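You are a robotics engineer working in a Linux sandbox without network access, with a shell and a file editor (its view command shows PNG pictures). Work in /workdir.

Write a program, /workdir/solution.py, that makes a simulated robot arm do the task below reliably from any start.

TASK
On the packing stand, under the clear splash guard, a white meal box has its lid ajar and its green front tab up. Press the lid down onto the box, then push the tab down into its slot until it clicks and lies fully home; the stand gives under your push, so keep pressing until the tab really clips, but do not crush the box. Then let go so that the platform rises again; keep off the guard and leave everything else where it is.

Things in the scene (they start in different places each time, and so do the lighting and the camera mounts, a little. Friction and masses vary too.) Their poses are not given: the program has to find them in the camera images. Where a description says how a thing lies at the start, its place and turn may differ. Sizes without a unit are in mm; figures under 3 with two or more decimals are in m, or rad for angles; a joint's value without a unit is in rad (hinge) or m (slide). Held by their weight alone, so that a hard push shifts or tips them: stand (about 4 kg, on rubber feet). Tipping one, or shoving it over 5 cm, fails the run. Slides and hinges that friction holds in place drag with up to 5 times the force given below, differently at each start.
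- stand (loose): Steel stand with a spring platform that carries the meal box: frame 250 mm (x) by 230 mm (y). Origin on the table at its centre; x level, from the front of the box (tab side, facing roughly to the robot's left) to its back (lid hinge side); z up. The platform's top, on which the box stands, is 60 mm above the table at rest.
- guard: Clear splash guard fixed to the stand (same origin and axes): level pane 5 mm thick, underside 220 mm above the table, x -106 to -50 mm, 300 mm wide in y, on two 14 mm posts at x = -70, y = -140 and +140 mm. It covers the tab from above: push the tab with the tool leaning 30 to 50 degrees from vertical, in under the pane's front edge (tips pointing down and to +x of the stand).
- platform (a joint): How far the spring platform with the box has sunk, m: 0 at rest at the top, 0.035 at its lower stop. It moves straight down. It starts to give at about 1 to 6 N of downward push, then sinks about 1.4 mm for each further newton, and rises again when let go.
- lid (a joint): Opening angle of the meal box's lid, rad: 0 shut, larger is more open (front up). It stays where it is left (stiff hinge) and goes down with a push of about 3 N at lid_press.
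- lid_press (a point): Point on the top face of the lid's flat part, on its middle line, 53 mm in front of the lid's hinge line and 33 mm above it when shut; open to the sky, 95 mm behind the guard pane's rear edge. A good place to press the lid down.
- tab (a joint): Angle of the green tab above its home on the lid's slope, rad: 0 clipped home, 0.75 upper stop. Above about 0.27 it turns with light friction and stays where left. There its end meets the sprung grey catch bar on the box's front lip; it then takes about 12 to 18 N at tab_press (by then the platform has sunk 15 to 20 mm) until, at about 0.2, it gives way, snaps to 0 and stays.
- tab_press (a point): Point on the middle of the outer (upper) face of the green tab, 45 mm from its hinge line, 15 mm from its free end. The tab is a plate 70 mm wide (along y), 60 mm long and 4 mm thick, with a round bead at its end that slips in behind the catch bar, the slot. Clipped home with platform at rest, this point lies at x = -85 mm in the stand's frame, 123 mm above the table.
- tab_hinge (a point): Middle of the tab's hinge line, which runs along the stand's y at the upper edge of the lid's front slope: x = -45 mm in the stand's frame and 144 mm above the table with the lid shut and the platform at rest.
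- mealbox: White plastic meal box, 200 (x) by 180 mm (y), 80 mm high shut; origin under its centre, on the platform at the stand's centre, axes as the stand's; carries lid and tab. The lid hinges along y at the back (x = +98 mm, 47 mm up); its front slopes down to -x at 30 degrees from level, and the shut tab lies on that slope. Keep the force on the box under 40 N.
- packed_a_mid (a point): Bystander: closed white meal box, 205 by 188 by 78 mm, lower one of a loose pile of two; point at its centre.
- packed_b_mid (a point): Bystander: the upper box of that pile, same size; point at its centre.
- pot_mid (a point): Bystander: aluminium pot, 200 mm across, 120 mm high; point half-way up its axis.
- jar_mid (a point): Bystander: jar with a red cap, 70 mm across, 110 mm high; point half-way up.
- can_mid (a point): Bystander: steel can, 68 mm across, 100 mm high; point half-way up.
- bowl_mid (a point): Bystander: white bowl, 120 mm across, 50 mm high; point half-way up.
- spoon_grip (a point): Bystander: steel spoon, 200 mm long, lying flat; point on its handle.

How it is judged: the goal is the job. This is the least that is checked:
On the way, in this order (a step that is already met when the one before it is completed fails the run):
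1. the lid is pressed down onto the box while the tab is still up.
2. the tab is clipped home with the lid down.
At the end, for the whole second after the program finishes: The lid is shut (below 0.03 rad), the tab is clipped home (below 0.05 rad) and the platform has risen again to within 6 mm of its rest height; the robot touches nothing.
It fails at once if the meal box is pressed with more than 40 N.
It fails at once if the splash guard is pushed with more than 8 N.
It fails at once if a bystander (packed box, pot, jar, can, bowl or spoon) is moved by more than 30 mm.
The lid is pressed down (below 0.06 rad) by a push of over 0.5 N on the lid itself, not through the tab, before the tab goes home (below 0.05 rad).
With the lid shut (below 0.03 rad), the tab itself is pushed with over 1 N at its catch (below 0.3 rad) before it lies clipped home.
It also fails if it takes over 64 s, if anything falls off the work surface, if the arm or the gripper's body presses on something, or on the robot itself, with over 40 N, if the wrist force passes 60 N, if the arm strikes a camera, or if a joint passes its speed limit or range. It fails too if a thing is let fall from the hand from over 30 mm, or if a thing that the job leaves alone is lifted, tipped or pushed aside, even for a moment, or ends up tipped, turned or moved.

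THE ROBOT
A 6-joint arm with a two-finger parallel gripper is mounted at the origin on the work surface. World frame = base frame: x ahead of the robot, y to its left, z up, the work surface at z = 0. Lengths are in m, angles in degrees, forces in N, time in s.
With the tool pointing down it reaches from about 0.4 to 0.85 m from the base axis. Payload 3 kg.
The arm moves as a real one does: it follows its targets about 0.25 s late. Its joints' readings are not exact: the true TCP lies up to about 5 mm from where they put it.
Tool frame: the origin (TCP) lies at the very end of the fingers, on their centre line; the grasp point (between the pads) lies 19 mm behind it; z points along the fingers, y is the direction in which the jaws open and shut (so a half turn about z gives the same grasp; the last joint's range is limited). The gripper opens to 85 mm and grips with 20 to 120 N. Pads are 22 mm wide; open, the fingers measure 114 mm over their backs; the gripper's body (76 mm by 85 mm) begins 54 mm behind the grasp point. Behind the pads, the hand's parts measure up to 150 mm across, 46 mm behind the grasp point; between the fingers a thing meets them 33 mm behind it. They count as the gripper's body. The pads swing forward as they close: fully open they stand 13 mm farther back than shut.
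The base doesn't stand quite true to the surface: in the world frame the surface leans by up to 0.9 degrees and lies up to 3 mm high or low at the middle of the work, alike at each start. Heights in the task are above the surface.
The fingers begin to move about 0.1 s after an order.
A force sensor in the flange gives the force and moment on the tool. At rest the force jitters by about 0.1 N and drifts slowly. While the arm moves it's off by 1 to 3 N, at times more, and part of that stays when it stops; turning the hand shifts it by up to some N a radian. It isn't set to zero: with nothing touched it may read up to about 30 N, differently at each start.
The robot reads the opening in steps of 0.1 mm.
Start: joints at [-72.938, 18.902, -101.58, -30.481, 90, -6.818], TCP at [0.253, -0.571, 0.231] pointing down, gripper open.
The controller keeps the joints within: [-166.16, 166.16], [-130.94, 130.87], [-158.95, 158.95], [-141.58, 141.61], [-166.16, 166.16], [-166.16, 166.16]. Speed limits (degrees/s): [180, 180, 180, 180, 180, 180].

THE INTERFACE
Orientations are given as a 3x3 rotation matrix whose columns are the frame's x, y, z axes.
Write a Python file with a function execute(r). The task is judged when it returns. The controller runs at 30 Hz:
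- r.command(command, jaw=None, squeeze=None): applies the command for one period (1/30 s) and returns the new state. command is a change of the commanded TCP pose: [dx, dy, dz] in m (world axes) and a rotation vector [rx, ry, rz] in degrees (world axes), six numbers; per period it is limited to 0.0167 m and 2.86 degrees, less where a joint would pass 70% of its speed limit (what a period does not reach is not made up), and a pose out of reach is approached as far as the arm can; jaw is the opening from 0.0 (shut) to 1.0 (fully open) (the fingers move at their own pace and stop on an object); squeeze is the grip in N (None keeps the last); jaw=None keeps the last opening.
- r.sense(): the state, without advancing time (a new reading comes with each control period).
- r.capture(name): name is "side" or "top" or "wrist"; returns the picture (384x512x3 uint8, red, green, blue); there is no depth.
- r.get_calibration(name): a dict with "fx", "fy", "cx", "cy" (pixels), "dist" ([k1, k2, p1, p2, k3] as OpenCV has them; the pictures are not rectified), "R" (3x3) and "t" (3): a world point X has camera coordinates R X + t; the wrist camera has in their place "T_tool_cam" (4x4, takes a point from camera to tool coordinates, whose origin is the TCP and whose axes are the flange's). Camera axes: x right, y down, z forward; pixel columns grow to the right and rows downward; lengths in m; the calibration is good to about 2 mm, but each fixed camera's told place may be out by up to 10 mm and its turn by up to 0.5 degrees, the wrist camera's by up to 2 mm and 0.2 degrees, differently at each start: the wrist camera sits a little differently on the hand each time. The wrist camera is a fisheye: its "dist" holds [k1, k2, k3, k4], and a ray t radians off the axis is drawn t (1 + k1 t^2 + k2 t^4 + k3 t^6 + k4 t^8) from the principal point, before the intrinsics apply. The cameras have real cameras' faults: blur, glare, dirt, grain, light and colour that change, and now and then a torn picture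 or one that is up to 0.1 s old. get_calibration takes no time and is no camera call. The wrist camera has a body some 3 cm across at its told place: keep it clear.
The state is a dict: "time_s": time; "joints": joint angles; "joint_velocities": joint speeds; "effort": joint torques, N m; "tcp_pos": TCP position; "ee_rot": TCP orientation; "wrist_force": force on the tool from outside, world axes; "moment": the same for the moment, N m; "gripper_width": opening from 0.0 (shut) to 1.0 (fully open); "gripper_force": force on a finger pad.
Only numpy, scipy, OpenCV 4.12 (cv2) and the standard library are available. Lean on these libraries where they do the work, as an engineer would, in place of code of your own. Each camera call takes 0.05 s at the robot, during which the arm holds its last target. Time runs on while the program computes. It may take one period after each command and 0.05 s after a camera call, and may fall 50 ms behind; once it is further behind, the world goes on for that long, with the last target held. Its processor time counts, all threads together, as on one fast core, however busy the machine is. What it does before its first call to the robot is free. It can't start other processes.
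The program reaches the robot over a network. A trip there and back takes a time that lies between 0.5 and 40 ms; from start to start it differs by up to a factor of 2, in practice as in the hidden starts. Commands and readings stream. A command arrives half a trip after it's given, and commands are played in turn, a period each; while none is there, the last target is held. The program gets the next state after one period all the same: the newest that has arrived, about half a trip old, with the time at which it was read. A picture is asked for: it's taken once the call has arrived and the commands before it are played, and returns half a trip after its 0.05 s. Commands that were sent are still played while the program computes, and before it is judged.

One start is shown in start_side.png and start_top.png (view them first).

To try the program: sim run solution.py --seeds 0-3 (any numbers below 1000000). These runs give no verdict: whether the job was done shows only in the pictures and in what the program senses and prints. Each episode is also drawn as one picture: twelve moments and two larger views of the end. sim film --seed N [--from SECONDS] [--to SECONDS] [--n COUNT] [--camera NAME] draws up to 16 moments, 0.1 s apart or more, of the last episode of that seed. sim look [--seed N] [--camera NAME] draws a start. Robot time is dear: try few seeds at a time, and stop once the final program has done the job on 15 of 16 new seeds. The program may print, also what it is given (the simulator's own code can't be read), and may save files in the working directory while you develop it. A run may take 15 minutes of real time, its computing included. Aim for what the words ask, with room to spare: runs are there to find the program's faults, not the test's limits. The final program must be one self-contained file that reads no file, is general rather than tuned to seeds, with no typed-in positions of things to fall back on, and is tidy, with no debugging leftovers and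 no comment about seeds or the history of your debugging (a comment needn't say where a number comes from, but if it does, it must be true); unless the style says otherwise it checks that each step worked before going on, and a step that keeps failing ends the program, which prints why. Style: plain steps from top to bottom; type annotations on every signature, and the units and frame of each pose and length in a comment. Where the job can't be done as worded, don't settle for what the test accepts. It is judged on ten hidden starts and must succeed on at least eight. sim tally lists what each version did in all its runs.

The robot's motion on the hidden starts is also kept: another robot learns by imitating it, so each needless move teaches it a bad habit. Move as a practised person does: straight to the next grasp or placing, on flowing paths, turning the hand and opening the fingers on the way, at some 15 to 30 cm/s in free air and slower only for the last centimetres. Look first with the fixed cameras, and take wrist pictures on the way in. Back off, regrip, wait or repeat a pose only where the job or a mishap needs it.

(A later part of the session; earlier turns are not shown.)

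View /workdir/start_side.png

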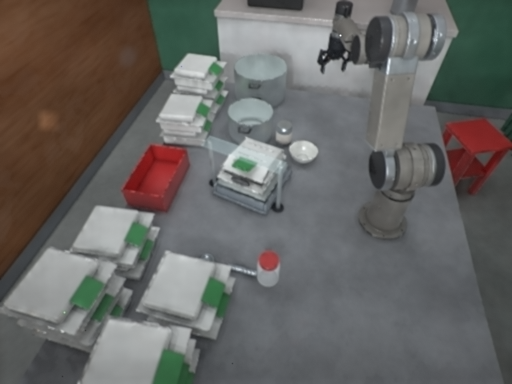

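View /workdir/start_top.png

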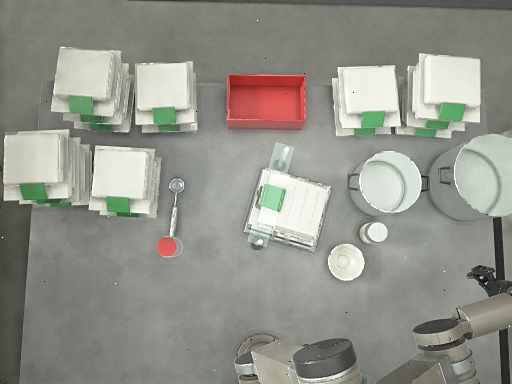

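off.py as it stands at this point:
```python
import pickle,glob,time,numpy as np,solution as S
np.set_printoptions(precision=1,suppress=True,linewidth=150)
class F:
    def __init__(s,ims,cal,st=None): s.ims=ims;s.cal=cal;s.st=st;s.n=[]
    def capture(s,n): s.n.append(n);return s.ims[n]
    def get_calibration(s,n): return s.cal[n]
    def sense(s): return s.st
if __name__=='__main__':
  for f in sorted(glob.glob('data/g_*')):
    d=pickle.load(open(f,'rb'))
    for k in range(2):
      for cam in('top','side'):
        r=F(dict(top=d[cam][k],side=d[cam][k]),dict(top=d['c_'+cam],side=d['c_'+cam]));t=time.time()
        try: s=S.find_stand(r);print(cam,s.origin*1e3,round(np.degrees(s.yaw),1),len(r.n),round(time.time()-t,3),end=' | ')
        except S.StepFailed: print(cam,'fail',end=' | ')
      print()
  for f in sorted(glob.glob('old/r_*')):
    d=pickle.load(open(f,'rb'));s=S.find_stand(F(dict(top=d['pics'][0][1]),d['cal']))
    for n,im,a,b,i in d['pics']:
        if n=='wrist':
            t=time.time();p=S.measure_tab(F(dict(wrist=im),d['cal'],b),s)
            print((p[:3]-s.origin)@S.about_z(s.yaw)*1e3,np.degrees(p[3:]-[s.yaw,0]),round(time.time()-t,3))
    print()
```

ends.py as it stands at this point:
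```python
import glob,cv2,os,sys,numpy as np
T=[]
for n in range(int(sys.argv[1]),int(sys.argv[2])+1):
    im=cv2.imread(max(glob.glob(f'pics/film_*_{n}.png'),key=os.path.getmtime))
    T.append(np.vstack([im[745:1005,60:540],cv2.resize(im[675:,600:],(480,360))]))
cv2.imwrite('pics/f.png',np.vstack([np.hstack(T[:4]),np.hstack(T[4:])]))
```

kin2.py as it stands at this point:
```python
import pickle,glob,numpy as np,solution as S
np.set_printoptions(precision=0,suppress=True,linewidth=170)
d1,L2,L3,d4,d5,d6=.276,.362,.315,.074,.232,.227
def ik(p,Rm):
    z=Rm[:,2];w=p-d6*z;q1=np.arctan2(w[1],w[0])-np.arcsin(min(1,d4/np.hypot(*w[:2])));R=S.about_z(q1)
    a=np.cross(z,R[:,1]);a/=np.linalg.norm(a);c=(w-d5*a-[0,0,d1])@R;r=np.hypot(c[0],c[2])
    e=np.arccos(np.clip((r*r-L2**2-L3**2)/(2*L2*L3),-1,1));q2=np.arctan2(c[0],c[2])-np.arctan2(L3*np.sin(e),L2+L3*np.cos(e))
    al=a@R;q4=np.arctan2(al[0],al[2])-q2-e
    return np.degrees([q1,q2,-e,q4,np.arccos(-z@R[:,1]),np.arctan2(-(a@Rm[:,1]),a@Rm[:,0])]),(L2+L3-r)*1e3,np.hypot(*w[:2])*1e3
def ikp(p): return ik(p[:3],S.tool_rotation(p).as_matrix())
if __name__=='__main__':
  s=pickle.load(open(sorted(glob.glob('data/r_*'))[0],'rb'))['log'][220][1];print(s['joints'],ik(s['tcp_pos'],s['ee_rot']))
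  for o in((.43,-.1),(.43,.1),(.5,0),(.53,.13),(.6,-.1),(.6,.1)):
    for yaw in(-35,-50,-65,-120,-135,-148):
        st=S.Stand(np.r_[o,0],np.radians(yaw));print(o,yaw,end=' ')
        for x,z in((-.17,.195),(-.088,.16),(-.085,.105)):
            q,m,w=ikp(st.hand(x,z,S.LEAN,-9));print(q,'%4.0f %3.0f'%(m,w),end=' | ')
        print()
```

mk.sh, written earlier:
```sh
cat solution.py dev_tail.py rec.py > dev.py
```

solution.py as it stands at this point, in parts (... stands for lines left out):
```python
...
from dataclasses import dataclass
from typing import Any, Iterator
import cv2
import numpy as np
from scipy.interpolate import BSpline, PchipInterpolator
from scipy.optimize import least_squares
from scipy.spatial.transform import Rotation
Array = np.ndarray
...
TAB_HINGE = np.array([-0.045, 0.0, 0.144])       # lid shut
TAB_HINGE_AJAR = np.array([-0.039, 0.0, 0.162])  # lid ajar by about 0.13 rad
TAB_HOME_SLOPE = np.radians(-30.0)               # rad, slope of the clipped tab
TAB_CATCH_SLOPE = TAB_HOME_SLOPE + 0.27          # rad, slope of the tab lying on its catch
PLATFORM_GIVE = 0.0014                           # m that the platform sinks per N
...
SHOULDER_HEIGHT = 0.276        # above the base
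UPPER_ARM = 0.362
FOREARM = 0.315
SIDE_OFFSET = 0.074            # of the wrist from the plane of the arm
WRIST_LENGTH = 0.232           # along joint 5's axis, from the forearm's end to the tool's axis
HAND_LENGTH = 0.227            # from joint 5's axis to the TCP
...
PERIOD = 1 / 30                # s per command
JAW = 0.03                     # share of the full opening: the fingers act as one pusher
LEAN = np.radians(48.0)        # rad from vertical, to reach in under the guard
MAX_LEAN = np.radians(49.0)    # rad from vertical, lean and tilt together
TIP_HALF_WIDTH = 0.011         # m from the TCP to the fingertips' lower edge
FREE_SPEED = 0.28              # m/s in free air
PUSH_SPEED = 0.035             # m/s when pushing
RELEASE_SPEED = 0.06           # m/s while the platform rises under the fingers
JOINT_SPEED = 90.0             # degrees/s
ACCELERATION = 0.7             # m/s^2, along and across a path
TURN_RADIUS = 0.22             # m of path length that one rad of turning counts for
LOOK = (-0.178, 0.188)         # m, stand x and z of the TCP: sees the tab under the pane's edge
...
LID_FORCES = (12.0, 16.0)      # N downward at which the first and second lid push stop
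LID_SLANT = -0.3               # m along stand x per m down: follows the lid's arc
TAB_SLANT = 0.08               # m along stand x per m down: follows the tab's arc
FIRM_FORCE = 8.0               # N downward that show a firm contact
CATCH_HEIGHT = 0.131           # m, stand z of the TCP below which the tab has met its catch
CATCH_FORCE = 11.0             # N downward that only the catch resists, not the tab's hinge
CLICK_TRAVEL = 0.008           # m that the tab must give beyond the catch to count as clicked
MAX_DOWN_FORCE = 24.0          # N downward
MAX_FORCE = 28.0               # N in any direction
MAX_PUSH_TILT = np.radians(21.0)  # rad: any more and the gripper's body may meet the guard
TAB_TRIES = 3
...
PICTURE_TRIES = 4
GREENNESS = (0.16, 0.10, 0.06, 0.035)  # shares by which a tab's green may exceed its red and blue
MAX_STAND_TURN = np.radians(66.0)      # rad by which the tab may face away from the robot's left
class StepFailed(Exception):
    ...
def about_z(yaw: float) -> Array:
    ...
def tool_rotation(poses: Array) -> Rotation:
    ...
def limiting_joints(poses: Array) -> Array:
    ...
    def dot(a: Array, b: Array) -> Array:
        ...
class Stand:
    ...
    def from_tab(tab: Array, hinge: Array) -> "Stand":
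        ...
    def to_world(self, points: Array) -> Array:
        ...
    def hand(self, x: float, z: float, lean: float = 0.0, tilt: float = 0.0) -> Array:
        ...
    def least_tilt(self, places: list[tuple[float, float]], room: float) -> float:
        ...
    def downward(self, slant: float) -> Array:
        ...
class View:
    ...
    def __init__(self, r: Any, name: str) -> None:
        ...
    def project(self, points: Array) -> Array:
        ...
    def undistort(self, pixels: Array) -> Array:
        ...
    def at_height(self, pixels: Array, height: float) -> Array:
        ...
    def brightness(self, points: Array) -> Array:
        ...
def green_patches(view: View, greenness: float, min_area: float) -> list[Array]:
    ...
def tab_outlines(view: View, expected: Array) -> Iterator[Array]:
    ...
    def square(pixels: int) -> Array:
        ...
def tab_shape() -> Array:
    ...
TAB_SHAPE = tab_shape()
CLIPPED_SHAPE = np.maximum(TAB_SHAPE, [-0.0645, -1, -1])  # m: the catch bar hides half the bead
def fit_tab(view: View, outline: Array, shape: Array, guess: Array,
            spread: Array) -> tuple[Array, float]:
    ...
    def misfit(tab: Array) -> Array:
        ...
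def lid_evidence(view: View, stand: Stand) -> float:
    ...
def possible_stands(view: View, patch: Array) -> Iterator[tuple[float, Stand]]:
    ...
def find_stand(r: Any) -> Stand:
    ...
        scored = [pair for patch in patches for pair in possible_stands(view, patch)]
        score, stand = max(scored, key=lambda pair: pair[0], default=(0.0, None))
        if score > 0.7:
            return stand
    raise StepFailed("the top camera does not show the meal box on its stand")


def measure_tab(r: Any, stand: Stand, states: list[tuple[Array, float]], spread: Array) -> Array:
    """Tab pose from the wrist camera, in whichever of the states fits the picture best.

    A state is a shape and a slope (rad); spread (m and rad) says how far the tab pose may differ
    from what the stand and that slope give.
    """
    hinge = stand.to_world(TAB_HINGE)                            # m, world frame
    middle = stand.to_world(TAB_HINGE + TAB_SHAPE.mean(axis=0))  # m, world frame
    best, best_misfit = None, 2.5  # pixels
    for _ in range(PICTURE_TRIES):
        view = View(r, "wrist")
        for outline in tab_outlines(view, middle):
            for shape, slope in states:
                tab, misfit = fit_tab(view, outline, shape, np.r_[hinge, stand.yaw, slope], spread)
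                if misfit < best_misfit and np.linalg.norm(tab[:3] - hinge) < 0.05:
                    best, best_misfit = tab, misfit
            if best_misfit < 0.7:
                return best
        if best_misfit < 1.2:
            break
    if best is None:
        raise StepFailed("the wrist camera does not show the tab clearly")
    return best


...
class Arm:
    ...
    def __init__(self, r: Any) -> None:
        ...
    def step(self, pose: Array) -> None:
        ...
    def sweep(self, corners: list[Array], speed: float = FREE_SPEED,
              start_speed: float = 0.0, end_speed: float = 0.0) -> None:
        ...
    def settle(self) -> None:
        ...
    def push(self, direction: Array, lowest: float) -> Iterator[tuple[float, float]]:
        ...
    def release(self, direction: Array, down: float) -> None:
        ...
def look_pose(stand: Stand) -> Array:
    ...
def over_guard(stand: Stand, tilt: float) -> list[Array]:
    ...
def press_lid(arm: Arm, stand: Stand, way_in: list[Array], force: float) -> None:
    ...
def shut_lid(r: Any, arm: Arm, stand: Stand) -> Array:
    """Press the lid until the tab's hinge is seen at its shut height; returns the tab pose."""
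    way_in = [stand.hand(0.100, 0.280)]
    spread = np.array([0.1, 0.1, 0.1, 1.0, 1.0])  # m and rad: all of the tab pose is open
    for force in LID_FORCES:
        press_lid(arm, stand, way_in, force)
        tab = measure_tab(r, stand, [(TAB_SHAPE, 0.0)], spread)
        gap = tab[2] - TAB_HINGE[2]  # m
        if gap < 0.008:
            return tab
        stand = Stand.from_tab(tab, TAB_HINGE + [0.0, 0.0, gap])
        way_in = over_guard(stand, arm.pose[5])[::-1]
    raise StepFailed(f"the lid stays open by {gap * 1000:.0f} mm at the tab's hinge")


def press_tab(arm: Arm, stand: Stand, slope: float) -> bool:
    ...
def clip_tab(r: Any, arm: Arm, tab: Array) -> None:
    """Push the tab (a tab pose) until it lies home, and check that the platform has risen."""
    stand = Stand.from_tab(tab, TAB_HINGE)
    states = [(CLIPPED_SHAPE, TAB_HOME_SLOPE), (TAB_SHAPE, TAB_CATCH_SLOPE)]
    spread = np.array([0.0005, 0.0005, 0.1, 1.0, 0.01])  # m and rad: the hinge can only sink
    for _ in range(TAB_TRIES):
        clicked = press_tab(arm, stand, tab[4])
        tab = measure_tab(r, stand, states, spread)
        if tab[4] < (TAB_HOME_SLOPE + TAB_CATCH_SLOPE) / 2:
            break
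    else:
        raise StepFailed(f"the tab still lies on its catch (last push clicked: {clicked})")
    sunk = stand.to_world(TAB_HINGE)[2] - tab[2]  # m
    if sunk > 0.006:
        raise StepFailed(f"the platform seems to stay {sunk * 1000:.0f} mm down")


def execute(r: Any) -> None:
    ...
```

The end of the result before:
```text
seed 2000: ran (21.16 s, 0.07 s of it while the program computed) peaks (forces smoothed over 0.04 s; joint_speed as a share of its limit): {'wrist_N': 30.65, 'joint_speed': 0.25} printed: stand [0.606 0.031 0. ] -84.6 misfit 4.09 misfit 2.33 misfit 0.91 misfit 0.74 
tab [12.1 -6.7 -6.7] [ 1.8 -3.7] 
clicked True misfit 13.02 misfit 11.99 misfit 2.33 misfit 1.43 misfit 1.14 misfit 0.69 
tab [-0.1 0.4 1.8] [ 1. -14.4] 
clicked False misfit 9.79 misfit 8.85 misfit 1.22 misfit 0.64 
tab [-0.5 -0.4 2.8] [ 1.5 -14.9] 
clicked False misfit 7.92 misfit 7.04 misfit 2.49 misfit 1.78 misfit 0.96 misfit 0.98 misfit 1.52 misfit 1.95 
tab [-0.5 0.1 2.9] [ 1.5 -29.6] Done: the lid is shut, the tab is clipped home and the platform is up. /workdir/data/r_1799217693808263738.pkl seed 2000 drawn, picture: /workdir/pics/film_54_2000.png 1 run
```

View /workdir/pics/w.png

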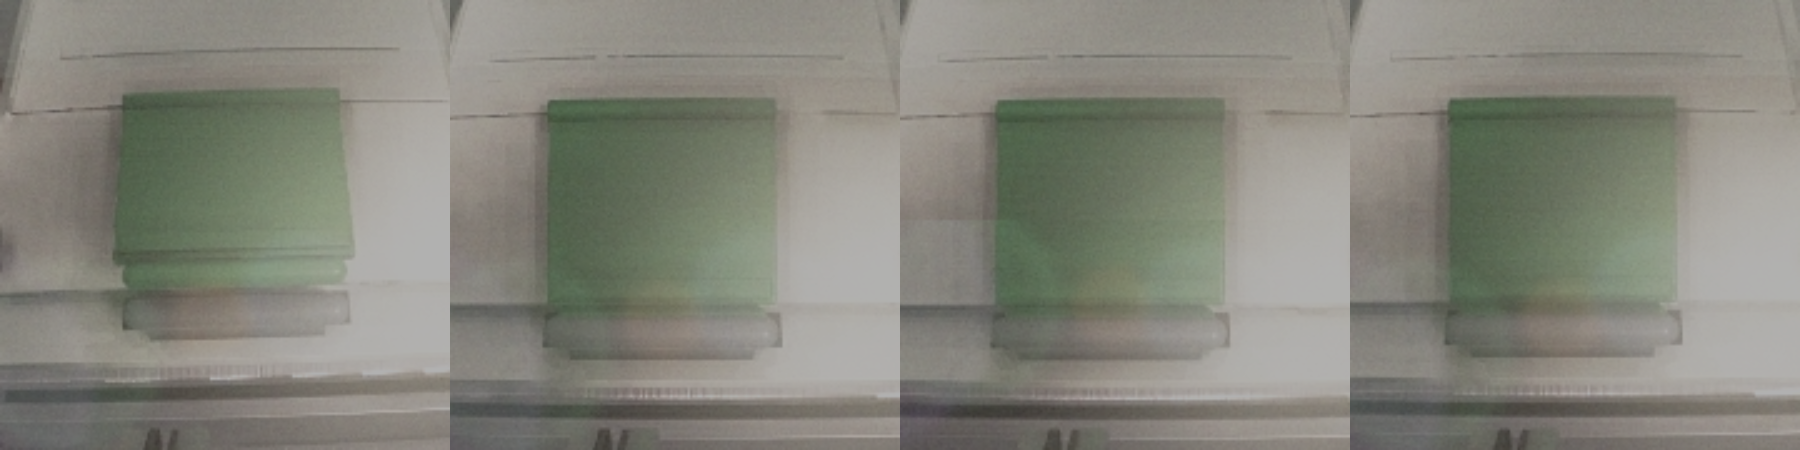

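```bash
cd /workdir; python3 - <<'E'
s=open('solution.py').read()
def R(a,b):
    global s
    assert s.count(a)==1,a
    s=s.replace(a,b)
R('''def measure_tab(r: Any, stand: Stand, states: list[tuple[Array, float]], spread: Array) -> Array:''','''def measure_tab(r: Any, stand: Stand, states: list[tuple[Array, float, float]],
                spread: Array) -> Array:''')
R('''    A state is a shape and a slope (rad); spread (m and rad) says how far the tab pose may differ
    from what the stand and that slope give.
''','''    A state is a shape, a slope (rad) and a doubt, by which its misfit is multiplied. spread (m and
    rad) says how far the tab pose may differ from what the stand and that slope give.
''')
R("for shape, slope in states:","for shape, slope, doubt in states:")
R('''                if misfit < best_misfit and np.linalg.norm(tab[:3] - hinge) < 0.05:
                    best, best_misfit = tab, misfit
''','''                if doubt * misfit < best_misfit and np.linalg.norm(tab[:3] - hinge) < 0.05:
                    best, best_misfit = tab, doubt * misfit
''')
R("[(TAB_SHAPE, 0.0)]","[(TAB_SHAPE, 0.0, 1.0)]")
R('''    states = [(CLIPPED_SHAPE, TAB_HOME_SLOPE), (TAB_SHAPE, TAB_CATCH_SLOPE)]
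''','')
R('''        tab = measure_tab(r, stand, states, spread)
''','''        # After a click, only a clear picture of the tab on its catch calls for another push.
        home = (CLIPPED_SHAPE, TAB_HOME_SLOPE, 1.0)
        on_catch = (TAB_SHAPE, TAB_CATCH_SLOPE, 2.2 if clicked else 1.0)
        tab = measure_tab(r, stand, [home, on_catch], spread)
''')
open('solution.py','w').write(s)
E
awk 'length>100' solution.py; python3 - <<'E'
import pickle,glob,numpy as np,solution as S
from off import F
for key,k0,k1 in(('46978508',0,1),('22572642',1,2),('08263738',0,1)):
    d=pickle.load(open(glob.glob(f'data/r_*{key}.pkl')[0],'rb'));w=list({p[4]:p for p in d['pics'] if p[0]=='wrist'}.values())
    t=S.measure_tab(F(dict(wrist=w[k0][1]),d['cal'],w[k0][3]),S.Stand(*d['notes']['coarse']),[(S.TAB_SHAPE,0.,1)],np.array([.1,.1,.1,1,1]))
    print(key,np.degrees(S.measure_tab(F(dict(wrist=w[k1][1]),d['cal'],w[k1][3]),S.Stand.from_tab(t,S.TAB_HINGE),[(S.CLIPPED_SHAPE,S.TAB_HOME_SLOPE,1),(S.TAB_SHAPE,S.TAB_CATCH_SLOPE,2.2)],np.array([.0005,.0005,.1,1,.01]))[4]))
E
sim run solution.py --seeds 4000-4007 | grep -v -e drawn -e printed; python3 ends.py 4000 4007
```

View /workdir/pics/f.png

```text
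46978508 -14.715429838460006
22572642 -14.823836666345066
08263738 -29.31979759767791
seed 4000: ran (13.24 s, 0.16 s of it while the program computed)
  peaks (forces smoothed over 0.04 s; joint_speed as a share of its limit): {'wrist_N': 22.97, 'joint_speed': 0.28}
    Done: the lid is shut, the tab is clipped home and the platform is up.
seed 4001: ran (12.93 s, 0.13 s of it while the program computed)
  peaks (forces smoothed over 0.04 s; joint_speed as a share of its limit): {'wrist_N': 22.73, 'joint_speed': 0.41}
    Done: the lid is shut, the tab is clipped home and the platform is up.
seed 4002: ran (12.72 s, 0.2 s of it while the program computed)
  peaks (forces smoothed over 0.04 s; joint_speed as a share of its limit): {'wrist_N': 22.74, 'joint_speed': 0.31}
    Done: the lid is shut, the tab is clipped home and the platform is up.
seed 4003: ran (13.65 s, 0.29 s of it while the program computed)
  peaks (forces smoothed over 0.04 s; joint_speed as a share of its limit): {'wrist_N': 23.99, 'joint_speed': 0.48}
    Done: the lid is shut, the tab is clipped home and the platform is up.
seed 4004: ran (12.86 s, 0.07 s of it while the program computed)
  peaks (forces smoothed over 0.04 s; joint_speed as a share of its limit): {'wrist_N': 22.52, 'joint_speed': 0.31}
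    Done: the lid is shut, the tab is clipped home and the platform is up.
seed 4005: ran (12.09 s)
  peaks (forces smoothed over 0.04 s; joint_speed as a share of its limit): {'wrist_N': 21.56, 'joint_speed': 0.47}
    Done: the lid is shut, the tab is clipped home and the platform is up.
seed 4006: ran (13.47 s, 0.08 s of it while the program computed)
  peaks (forces smoothed over 0.04 s; joint_speed as a share of its limit): {'wrist_N': 23.4, 'joint_speed': 0.48}
    Done: the lid is shut, the tab is clipped home and the platform is up.
seed 4007: ran (12.4 s)
  peaks (forces smoothed over 0.04 s; joint_speed as a share of its limit): {'wrist_N': 21.97, 'joint_speed': 0.25}
    Done: the lid is shut, the tab is clipped home and the platform is up.
8 run
```

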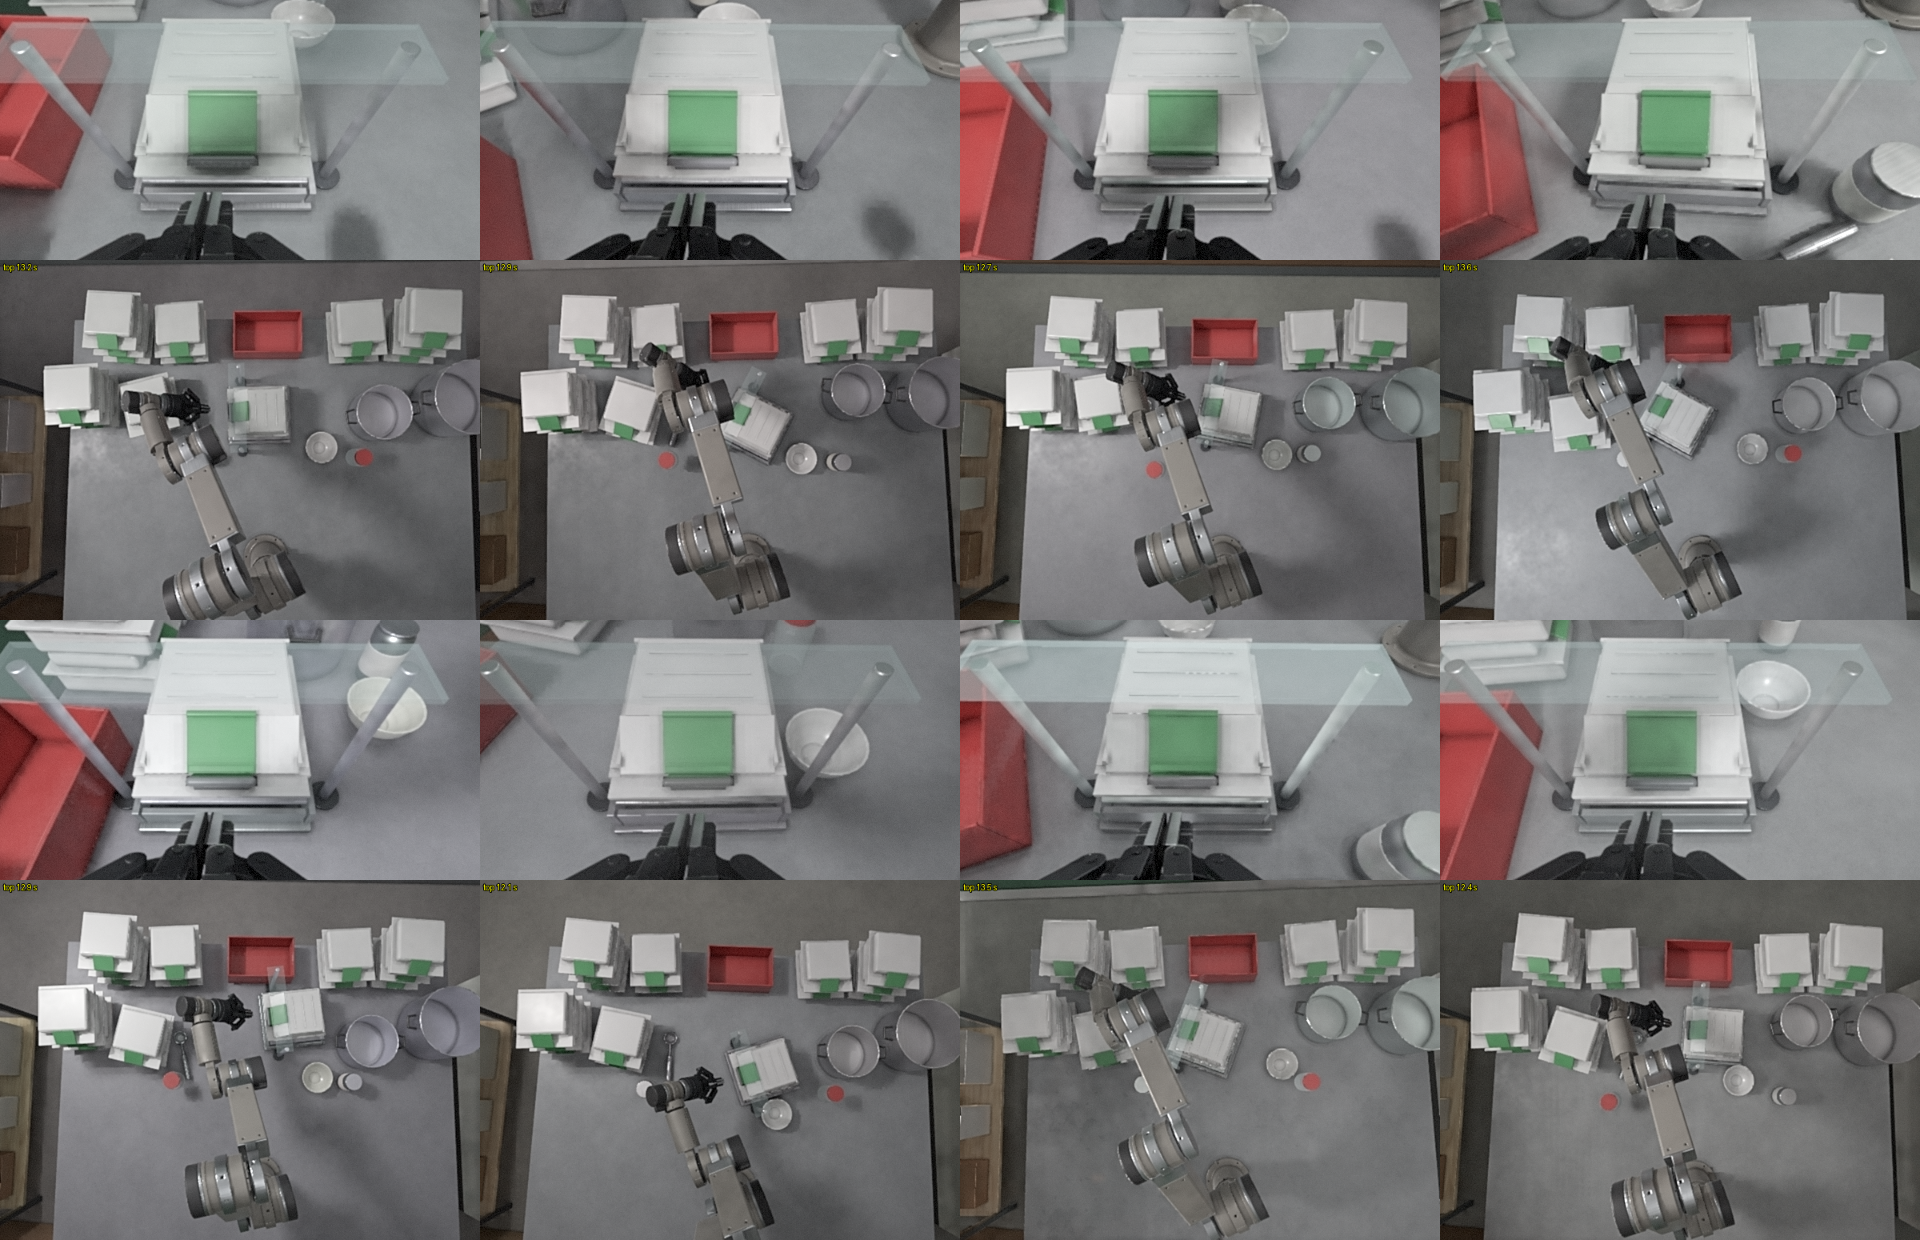

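```bash
cd /workdir; cat > off6.py <<'E'
import numpy as np,solution as S
from kin2 import ikp
print('housing (r 60 mm, 170 mm long) clearance to pane / lowest point, mm')
for o in((.44,-.1),(.44,.1),(.52,0),(.53,.12),(.61,-.12),(.6,.1)):
  print(o,end=' ')
  for yaw in(-50,-65,-80,-90,-100,-110,-120,-135,-145):
    st=S.Stand(np.r_[o,0],np.radians(yaw));tilt=st.least_tilt([(-.095,.17),(-.085,.105)],3);c=[];low=[]
    for x,z in((-.088,.15),(-.085,.125),(-.083,.102)):
        p=st.hand(x,z,S.LEAN,tilt);q=np.radians(ikp(p)[0]);R=S.about_z(q[0]);u=lambda a:R@[np.sin(a),0,np.cos(a)]
        e=[0,0,.276]+.362*u(q[1])+.315*u(q[1]-q[2])+.074*R[:,1]
        Q=np.array([e-l*R[:,1]+.06*u(a) for l in np.linspace(-.04,.17,15) for a in np.linspace(0,6.28,40)])
        Q=(Q-st.origin)@S.about_z(st.yaw)*1e3;c.append(np.linalg.norm(np.maximum(abs(Q-[-78,0,222.5])-[28,150,2.5],0),axis=1).min());low.append(Q[:,2].min())
    print(f'{yaw}:{min(c):.0f}/{min(low):.0f}',end='  ')
  print()
E
python3 off6.py; sim run solution.py --seeds 4008-4015 | grep -v -e drawn -e printed; python3 ends.py 4008 4015
```

View /workdir/pics/f.png

```text
housing (r 60 mm, 170 mm long) clearance to pane / lowest point, mm
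(0.44, -0.1) -50:64/225  -65:29/197  -80:26/196  -90:26/237  -100:47/271  -110:73/298  -120:92/317  -135:113/338  -145:122/347  
(0.44, 0.1) -50:33/176  -65:26/240  -80:62/287  -90:84/309  -100:101/326  -110:114/339  -120:123/348  -135:132/357  -145:140/365  
(0.52, 0) -50:75/104  -65:35/171  -80:25/236  -90:47/271  -100:73/298  -110:93/318  -120:108/333  -135:123/348  -145:130/355  
(0.53, 0.12) -50:43/157  -65:24/224  -80:52/277  -90:78/303  -100:97/322  -110:111/336  -120:121/346  -135:132/357  -145:139/364  
(0.61, -0.12) -50:121/65  -65:73/108  -80:34/174  -90:23/218  -100:36/257  -110:63/288  -120:86/311  -135:111/336  -145:118/343  
(0.6, 0.1) -50:56/133  -65:26/201  -80:38/260  -90:65/290  -100:88/313  -110:105/330  -120:117/342  -135:118/343  -145:99/324  
seed 4008: ran (13.72 s, 0.42 s of it while the program computed)
  peaks (forces smoothed over 0.04 s; joint_speed as a share of its limit): {'wrist_N': 25.48, 'joint_speed': 0.27}
    Done: the lid is shut, the tab is clipped home and the platform is up.
seed 4009: ran (12.7 s, 0.42 s of it while the program computed)
  peaks (forces smoothed over 0.04 s; joint_speed as a share of its limit): {'wrist_N': 21.23, 'joint_speed': 0.3}
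    Done: the lid is shut, the tab is clipped home and the platform is up.
seed 4010: ran (13.47 s, 0.33 s of it while the program computed)
  peaks (forces smoothed over 0.04 s; joint_speed as a share of its limit): {'wrist_N': 21.85, 'joint_speed': 0.25}
    Done: the lid is shut, the tab is clipped home and the platform is up.
seed 4011: ran (13.29 s, 0.48 s of it while the program computed)
  peaks (forces smoothed over 0.04 s; joint_speed as a share of its limit): {'wrist_N': 23.73, 'joint_speed': 0.28}
    Done: the lid is shut, the tab is clipped home and the platform is up.
seed 4012: ran (13.04 s)
  peaks (forces smoothed over 0.04 s; joint_speed as a share of its limit): {'wrist_N': 22.03, 'joint_speed': 0.3}
    Done: the lid is shut, the tab is clipped home and the platform is up.
seed 4013: ran (12.09 s, 0.05 s of it while the program computed)
  peaks (forces smoothed over 0.04 s; joint_speed as a share of its limit): {'wrist_N': 21.78, 'joint_speed': 0.32}
    Done: the lid is shut, the tab is clipped home and the platform is up.
seed 4014: ran (12.66 s, 0.05 s of it while the program computed)
  peaks (forces smoothed over 0.04 s; joint_speed as a share of its limit): {'wrist_N': 22.7, 'joint_speed': 0.46}
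    Done: the lid is shut, the tab is clipped home and the platform is up.
seed 4015: ran (12.54 s)
  peaks (forces smoothed over 0.04 s; joint_speed as a share of its limit): {'wrist_N': 21.82, 'joint_speed': 0.26}
    Done: the lid is shut, the tab is clipped home and the platform is up.
8 run
```

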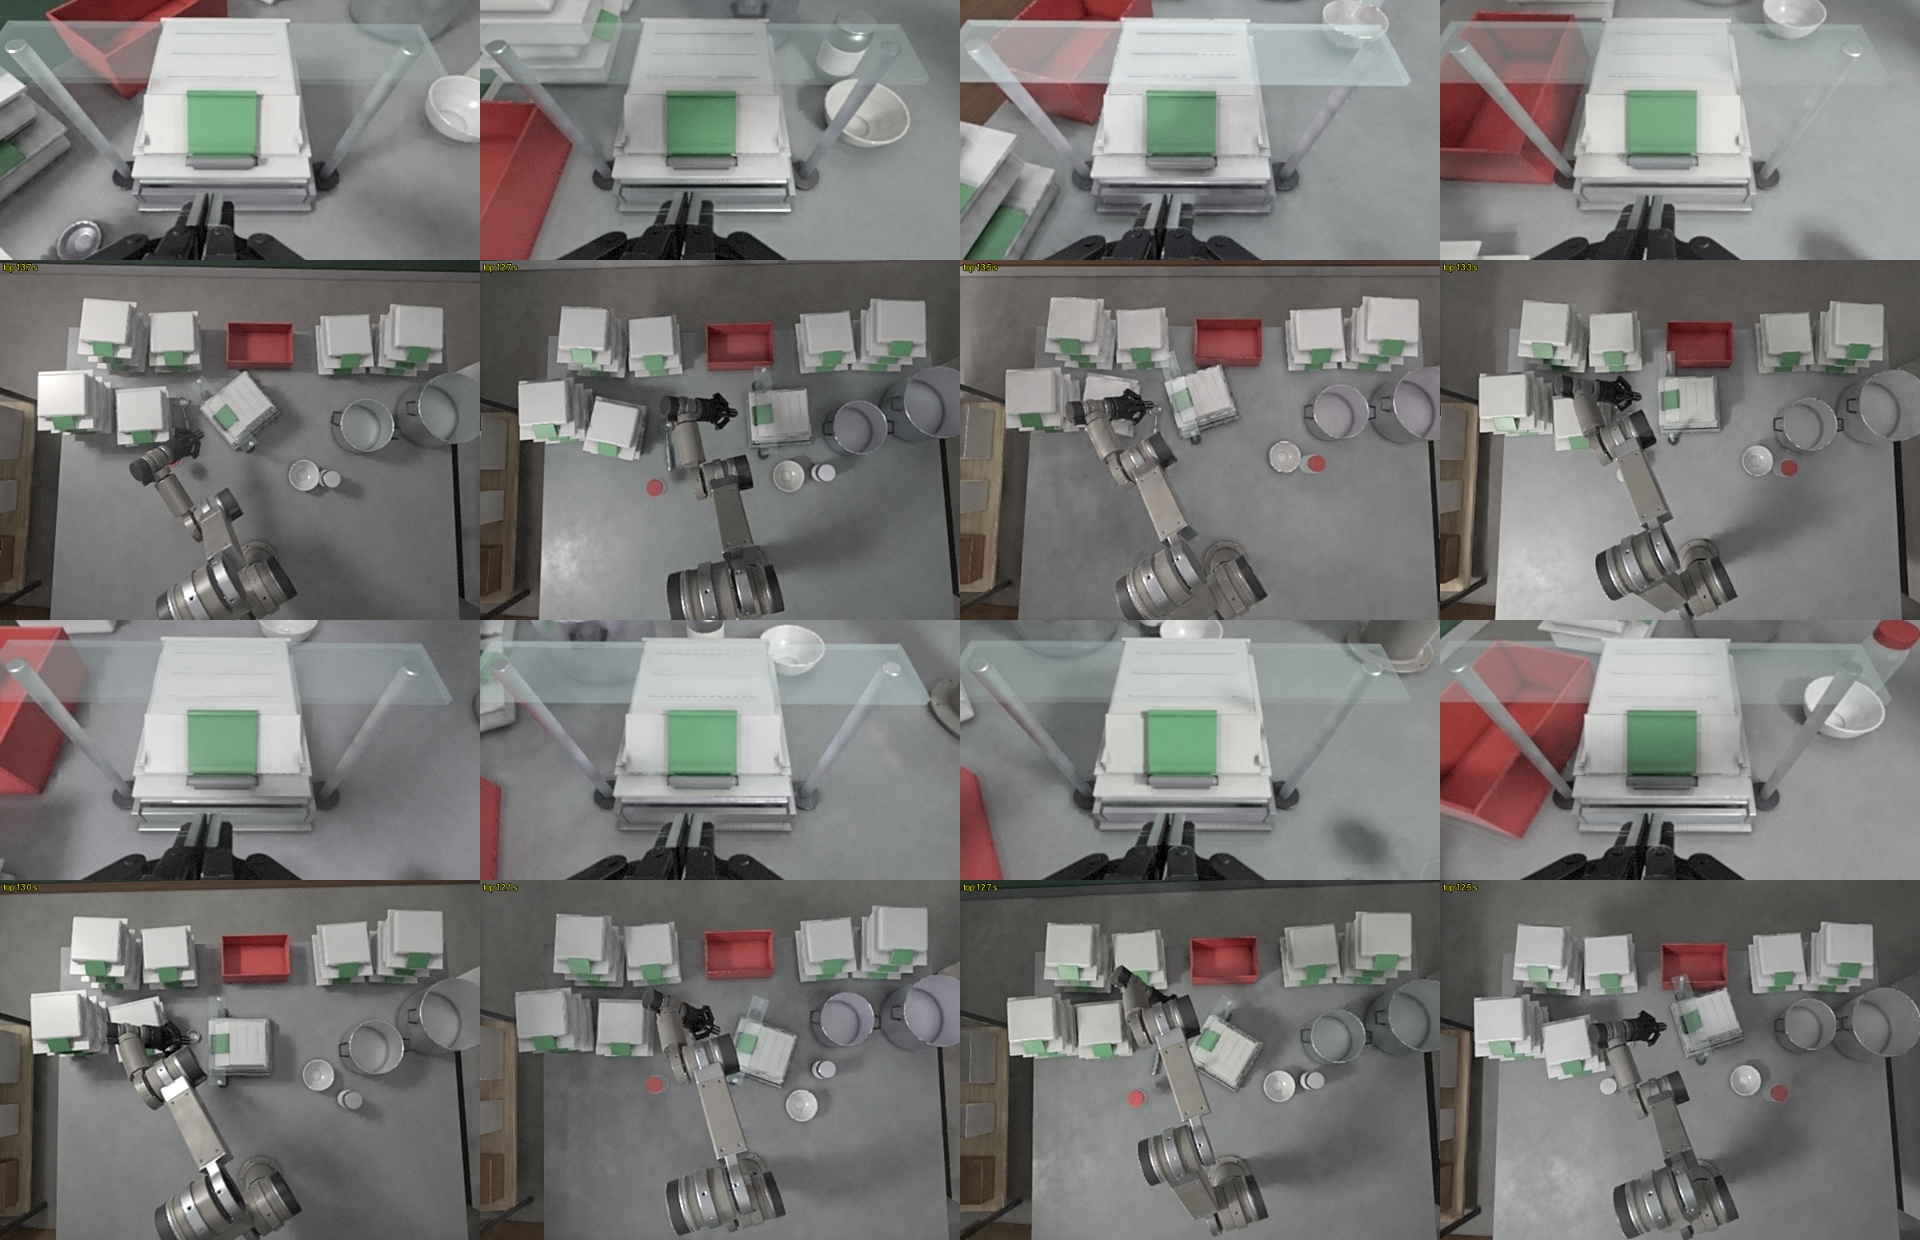

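```bash
cd /workdir; sim tally; grep -n -i -E "seed|debug|open\(|pickle" solution.py; wc -l solution.py; mkdir -p dev_files; mv v*.py off*.py ex*.py core.py fit.py motion.py rec.py kin*.py inj.py dev*.py an.py ends.py stress.py prev.py grab.py mk.sh data old looks dev_files/; rm -rf __pycache__; ls
```

```text
versions 1-2: 11 runs
version 3, ex2.py: 2 runs, on seeds 1-2; peak wrist force 27 N, highest fall 0 mm, largest shift of a thing to be left alone 0 mm
version 4, dev.py: 4 runs, on seeds 3-6; peak wrist force 24 N, highest fall 0 mm, largest shift of a thing to be left alone 0 mm
version 5, dev.py: 4 runs, on seeds 0,5,7-8; peak wrist force 32 N, highest fall 0 mm, largest shift of a thing to be left alone 0 mm
version 6, dev.py: 4 runs, on seeds 7,9-11; peak wrist force 26 N, highest fall 0 mm, largest shift of a thing to be left alone 0 mm
version 7, dev.py: 5 runs, on seeds 11,106,108,118,137; peak wrist force 22 N, highest fall 0 mm, largest shift of a thing to be left alone 0 mm
version 8, dev_inj.py: 1 runs, on seeds 12; peak wrist force 32 N, highest fall 0 mm, largest shift of a thing to be left alone 0 mm
version 9, dev.py: 4 runs, on seeds 12,120,128,134; peak wrist force 30 N, highest fall 0 mm, largest shift of a thing to be left alone 2 mm
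version 10, solution.py: 8 runs, on seeds 2000-2007; peak wrist force 24 N, highest fall 0 mm, largest shift of a thing to be left alone 0 mm
version 11, dev.py: 1 runs, on seeds 2000; peak wrist force 22 N, highest fall 0 mm, largest shift of a thing to be left alone 0 mm
version 12, solution.py: 9 runs, on seeds 2000,3000-3007; peak wrist force 31 N, highest fall 0 mm, largest shift of a thing to be left alone 0 mm
version 13, dev.py: 1 runs, on seeds 2000; peak wrist force 31 N, highest fall 0 mm, largest shift of a thing to be left alone 0 mm
version 14, solution.py as it stands: 16 runs, on seeds 4000-4015; peak wrist force 26 N, highest fall 0 mm, largest shift of a thing to be left alone 0 mm
529 solution.py
dev_files
pics
solution.py
start_side.png
start_top.png
```

```bash
cd /workdir/dev_files; cat > v19.py <<'E'
import sys;sys.path.insert(0,'..')
import pickle,glob,numpy as np,solution as S,cv2
from off import F
np.set_printoptions(precision=1,suppress=True,linewidth=150)
T=[]
for key in('35099627','95726414','54797086','21562100'):
    d=pickle.load(open(glob.glob(f'data/r_*{key}.pkl')[0],'rb'));v=S.View(F(dict(top=d['pics'][0][1]),d['cal']),'top');st=S.Stand(*d['notes']['coarse'])
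    # plan view at 150 mm height in the stand frame, 1 px = 1 mm
    X,Y=np.meshgrid(np.arange(-380,100),np.arange(250,-250,-1));P=st.to_world(np.c_[X.ravel(),Y.ravel(),0*X.ravel()+150]/1e3)
    uv=v.project(P).reshape(*X.shape,2).astype(np.float32);im=cv2.remap(d['pics'][0][1][...,::-1].copy(),uv,None,cv2.INTER_CUBIC)
    for x in(-165,-200,-250): cv2.line(im,(x+380,208),(x+380,292),(0,0,255))
    T.append(im)
    L=[s for _,s in d['log']];k=[p[4] for p in d['pics'] if p[0]=='wrist'][0];j=k+np.argmin([s['tcp_pos'][2] for s in L[k:]]);R=S.about_z(st.yaw)
    f0=np.median([s['wrist_force'] for s in L[k+15:k+22]],0);m0=np.median([s['moment'] for s in L[k+15:k+22]],0);print(key)
    for n in range(j-30,j+12,3):
        s=L[n];f=s['wrist_force']-f0;m=s['moment']-m0;Rt=s['ee_rot'];print((s['tcp_pos']-st.origin)@R*1e3,f@R,np.round(m@Rt,2).tolist(),'lever',round(1e3*(m@Rt)[1]/((f@Rt)[0]+1e-6)))
cv2.imwrite('../pics/w.png',np.hstack(T))
E
python3 v19.py
```

View /workdir/pics/w.png

```text
35099627
[-77.5   7.1 133. ] [-2.1 -3.9  8.1] [-0.83, 0.61, -0.06] lever 133
[-77.5   7.1 129.8] [-2.8 -5.9 10.2] [-0.85, 0.83, -0.07] lever 148
[-77.4   7.2 126.5] [-3.3 -5.6 11.5] [-0.92, 1.06, -0.08] lever 171
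[-77.3   7.2 123.2] [-3.6 -5.7 14.7] [-1.0, 1.33, -0.07] lever 159
[-77.1   7.2 119.8] [-2.8 -6.  15.7] [-1.02, 1.63, -0.09] lever 169
[-76.6   7.2 116.2] [ 3.2 -5.7 14.7] [-0.99, 2.41, -0.09] lever 185
[-75.7   7.7 112.7] [-0.7 -3.4 10.6] [-0.6, 1.27, -0.05] lever 173
[-75.8   7.5 109.7] [ 2.  -3.6 15.4] [-0.55, 2.15, -0.05] lever 170
[-75.7   7.6 107.3] [ 0.1 -3.9 16.2] [-0.44, 2.2, -0.05] lever 184
[-75.7   7.5 107.1] [ 0.4 -3.5 16.1] [-0.47, 2.27, -0.07] lever 187
[-75.6   7.4 107.1] [-3.2 -2.  16.5] [-0.2, 1.78, -0.05] lever 177
[-75.3   7.2 109. ] [-8.6  0.1 13.5] [0.27, 0.82, -0.04] lever 193
[-75.3   7.1 112.7] [-8.9  1.3 12.5] [0.34, 0.27, -0.01] lever 82
[-75.4   7.2 117.9] [-6.6  0.1  8.3] [0.23, 0.11, -0.03] lever 61
95726414
[-92.9   4.7 138.5] [-3.9  0.   5.6] [0.07, 0.37, 0.0] lever 247
[-92.6   4.8 135.1] [-6.3 -0.7  7.9] [-0.18, 0.31, 0.01] lever 186
[-92.6   4.9 131.9] [-8.4 -1.6 10.8] [-0.37, 0.43, 0.0] lever 175
[-92.4   5.1 128.5] [-9.1 -2.9 13.5] [-0.55, 0.59, -0.02] lever 153
[-92.3   5.1 125.1] [-9.6 -3.  15.4] [-0.74, 0.8, -0.03] lever 160
[-92.    5.3 121.9] [-8.9 -4.8 16. ] [-0.95, 0.97, -0.03] lever 165
[-90.8   5.2 118.6] [ 1.3 -0.6  5.6] [-0.09, 1.07, 0.0] lever 211
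[-90.2   5.4 115.8] [-2.3 -3.1 13.1] [-0.54, 1.6, -0.02] lever 195
[-90.2   5.5 112.9] [-2.3 -3.3 15.4] [-0.69, 1.9, -0.01] lever 191
[-90.2   5.5 111.4] [-2.6 -3.5 16.2] [-0.66, 1.93, -0.02] lever 188
[-90.2   5.5 111.4] [-2.5 -3.3 16.5] [-0.67, 2.0, -0.01] lever 188
[-90.    4.8 113.2] [-5.2  3.3 14.8] [0.67, 1.33, 0.04] lever 173
[-89.8   3.8 117.1] [-9.8 13.9 11.6] [2.65, 0.4, 0.12] lever 163
[-89.6   3.  121.7] [-10.1  11.3   8.3] [2.26, -0.01, 0.1] lever 31
54797086
[-91.1   0.6 117.9] [-2.8 -4.4 11.4] [-0.77, 1.34, -0.03] lever 198
[-91.1   0.7 114.5] [-2.7 -4.2 13.1] [-0.79, 1.68, -0.01] lever 207
[-91.1   0.7 111.2] [-0.8 -4.2 15.6] [-0.79, 2.04, -0.03] lever 183
[-91.1   0.7 107.8] [-1.1 -4.8 17.7] [-0.8, 2.43, -0.02] lever 193
[-90.9   0.9 104.7] [-5.2 -6.5 20.1] [-1.22, 2.22, -0.04] lever 190
[-90.8   0.9 101.9] [-4.9 -7.7 21.9] [-1.34, 2.38, -0.04] lever 179
[-90.7   1.   99.6] [-5.2 -6.9 22.5] [-1.39, 2.51, -0.05] lever 187
[-90.7   1.   97.8] [-6.  -7.9 24. ] [-1.46, 2.65, -0.04] lever 188
[-90.7   1.   96.5] [-6.3 -8.3 24.4] [-1.48, 2.66, -0.05] lever 188
[-90.7   1.   96.4] [-6.  -8.3 25.1] [-1.49, 2.73, -0.04] lever 183
[-90.5   0.7  96.3] [-11.7  -3.7  25.2] [-0.73, 1.9, -0.02] lever 173
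[-90.2   0.2  99.1] [-18.7   2.3  22.1] [0.21, 0.58, 0.01] lever 155
[-90.1   0.2 104.2] [-19.2   2.6  18.4] [0.22, 0.05, 0.02] lever 69
[-90.2   0.2 109.5] [-19.2   1.9  15.7] [0.2, -0.49, 0.02] lever 407
21562100
[-78.3  -2.4 142. ] [-4.2 -0.9  3.8] [-0.15, -0.05, 0.04] lever 1289
[-77.7  -2.5 137.4] [-4.5 -1.2  4.9] [-0.08, 0.06, 0.03] lever 94
[-77.7  -2.5 133.6] [-6.2 -0.1  6.9] [-0.09, 0.24, 0.05] lever 245
[-77.7  -2.5 130.3] [-5.7 -0.7  9.6] [-0.15, 0.45, 0.01] lever 134
[-77.6  -2.4 127. ] [-6.1 -0.8 11.1] [-0.18, 0.69, 0.02] lever 168
[-77.4  -2.4 123.7] [-6.4 -0.9 13.4] [-0.22, 0.95, 0.04] lever 169
[-77.2  -2.4 120.3] [-5.2 -1.7 14.7] [-0.25, 1.33, 0.02] lever 180
[-76.   -2.6 116.2] [ 1.6 -0.2 -0.1] [0.04, 0.31, 0.05] lever 307
[-75.8  -2.5 112.9] [ 0.6 -1.6 13.7] [-0.28, 2.0, 0.04] lever 190
[-75.8  -2.4 109.7] [ 0.3 -1.3 15.6] [-0.24, 2.16, 0.05] lever 183
[-75.7  -2.5 108. ] [-1.  -0.7 16.1] [-0.18, 2.12, 0.04] lever 189
[-75.7  -2.5 108.1] [-0.8 -0.9 16.2] [-0.19, 2.2, 0.03] lever 192
[-75.3  -2.9 108.3] [-10.7   3.1  14.9] [0.64, 0.61, 0.08] lever 159
[-75.2  -3.  111.2] [-11.5   3.8  12. ] [0.76, 0.32, 0.1] lever 270
```

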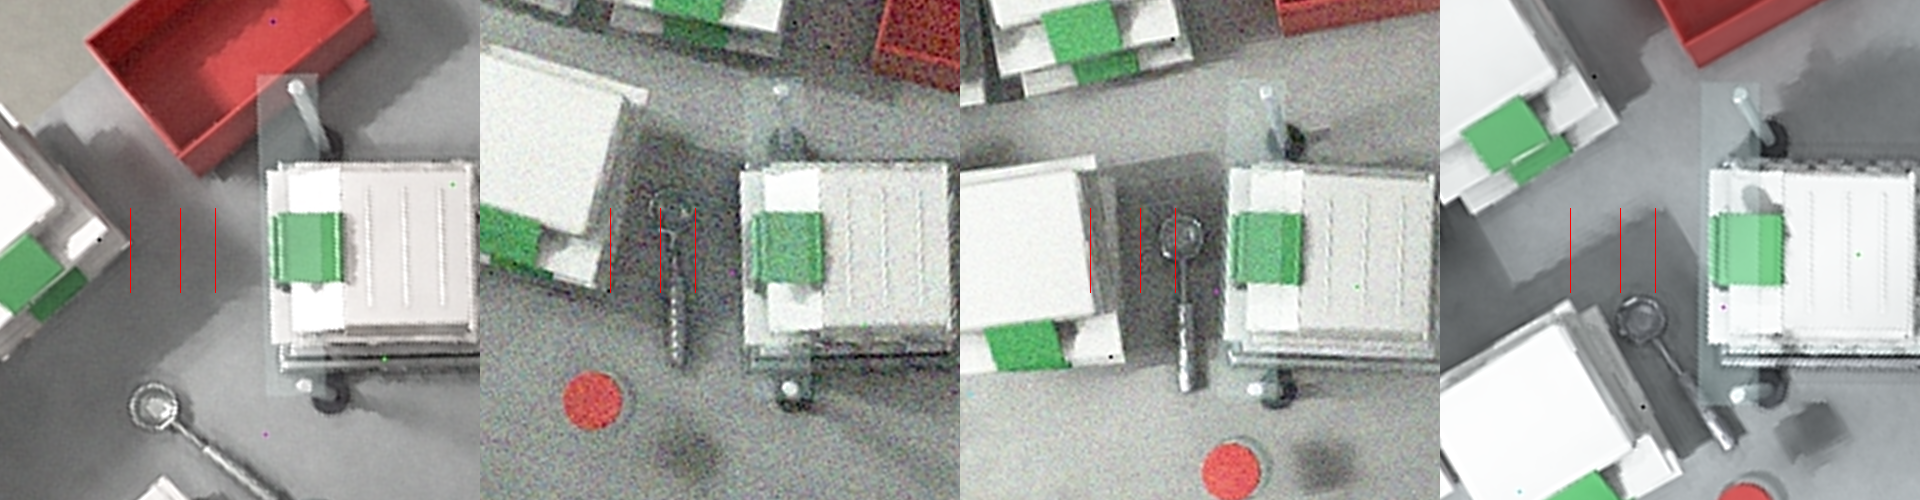

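```bash
cd /workdir; printf 'def execute(r):\n    for _ in range(60): r.command([0]*6)\n' > dev_files/idle.py; sim run dev_files/idle.py --seeds 12,120,128,134 | grep -c ran; sim tally | tail -1; for s in 120 128; do sim run solution.py --seeds $s | grep -v -e drawn -e printed; sim tally | grep "as it stands"; done
```

```text
4
version 15, dev_files/idle.py: 4 runs, on seeds 12,120,128,134; peak wrist force 0 N, highest fall 0 mm, largest shift of a thing to be left alone 3 mm
seed 120: ran (12.59 s)
  peaks (forces smoothed over 0.04 s; joint_speed as a share of its limit): {'wrist_N': 22.93, 'joint_speed': 0.37}
    Done: the lid is shut, the tab is clipped home and the platform is up.
1 run
version 14, solution.py as it stands: 17 runs, on seeds 120,4000-4015; peak wrist force 26 N, highest fall 0 mm, largest shift of a thing to be left alone 2 mm
seed 128: ran (13.51 s)
  peaks (forces smoothed over 0.04 s; joint_speed as a share of its limit): {'wrist_N': 23.33, 'joint_speed': 0.49}
    Done: the lid is shut, the tab is clipped home and the platform is up.
1 run
version 14, solution.py as it stands: 18 runs, on seeds 120,128,4000-4015; peak wrist force 26 N, highest fall 0 mm, largest shift of a thing to be left alone 2 mm
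```

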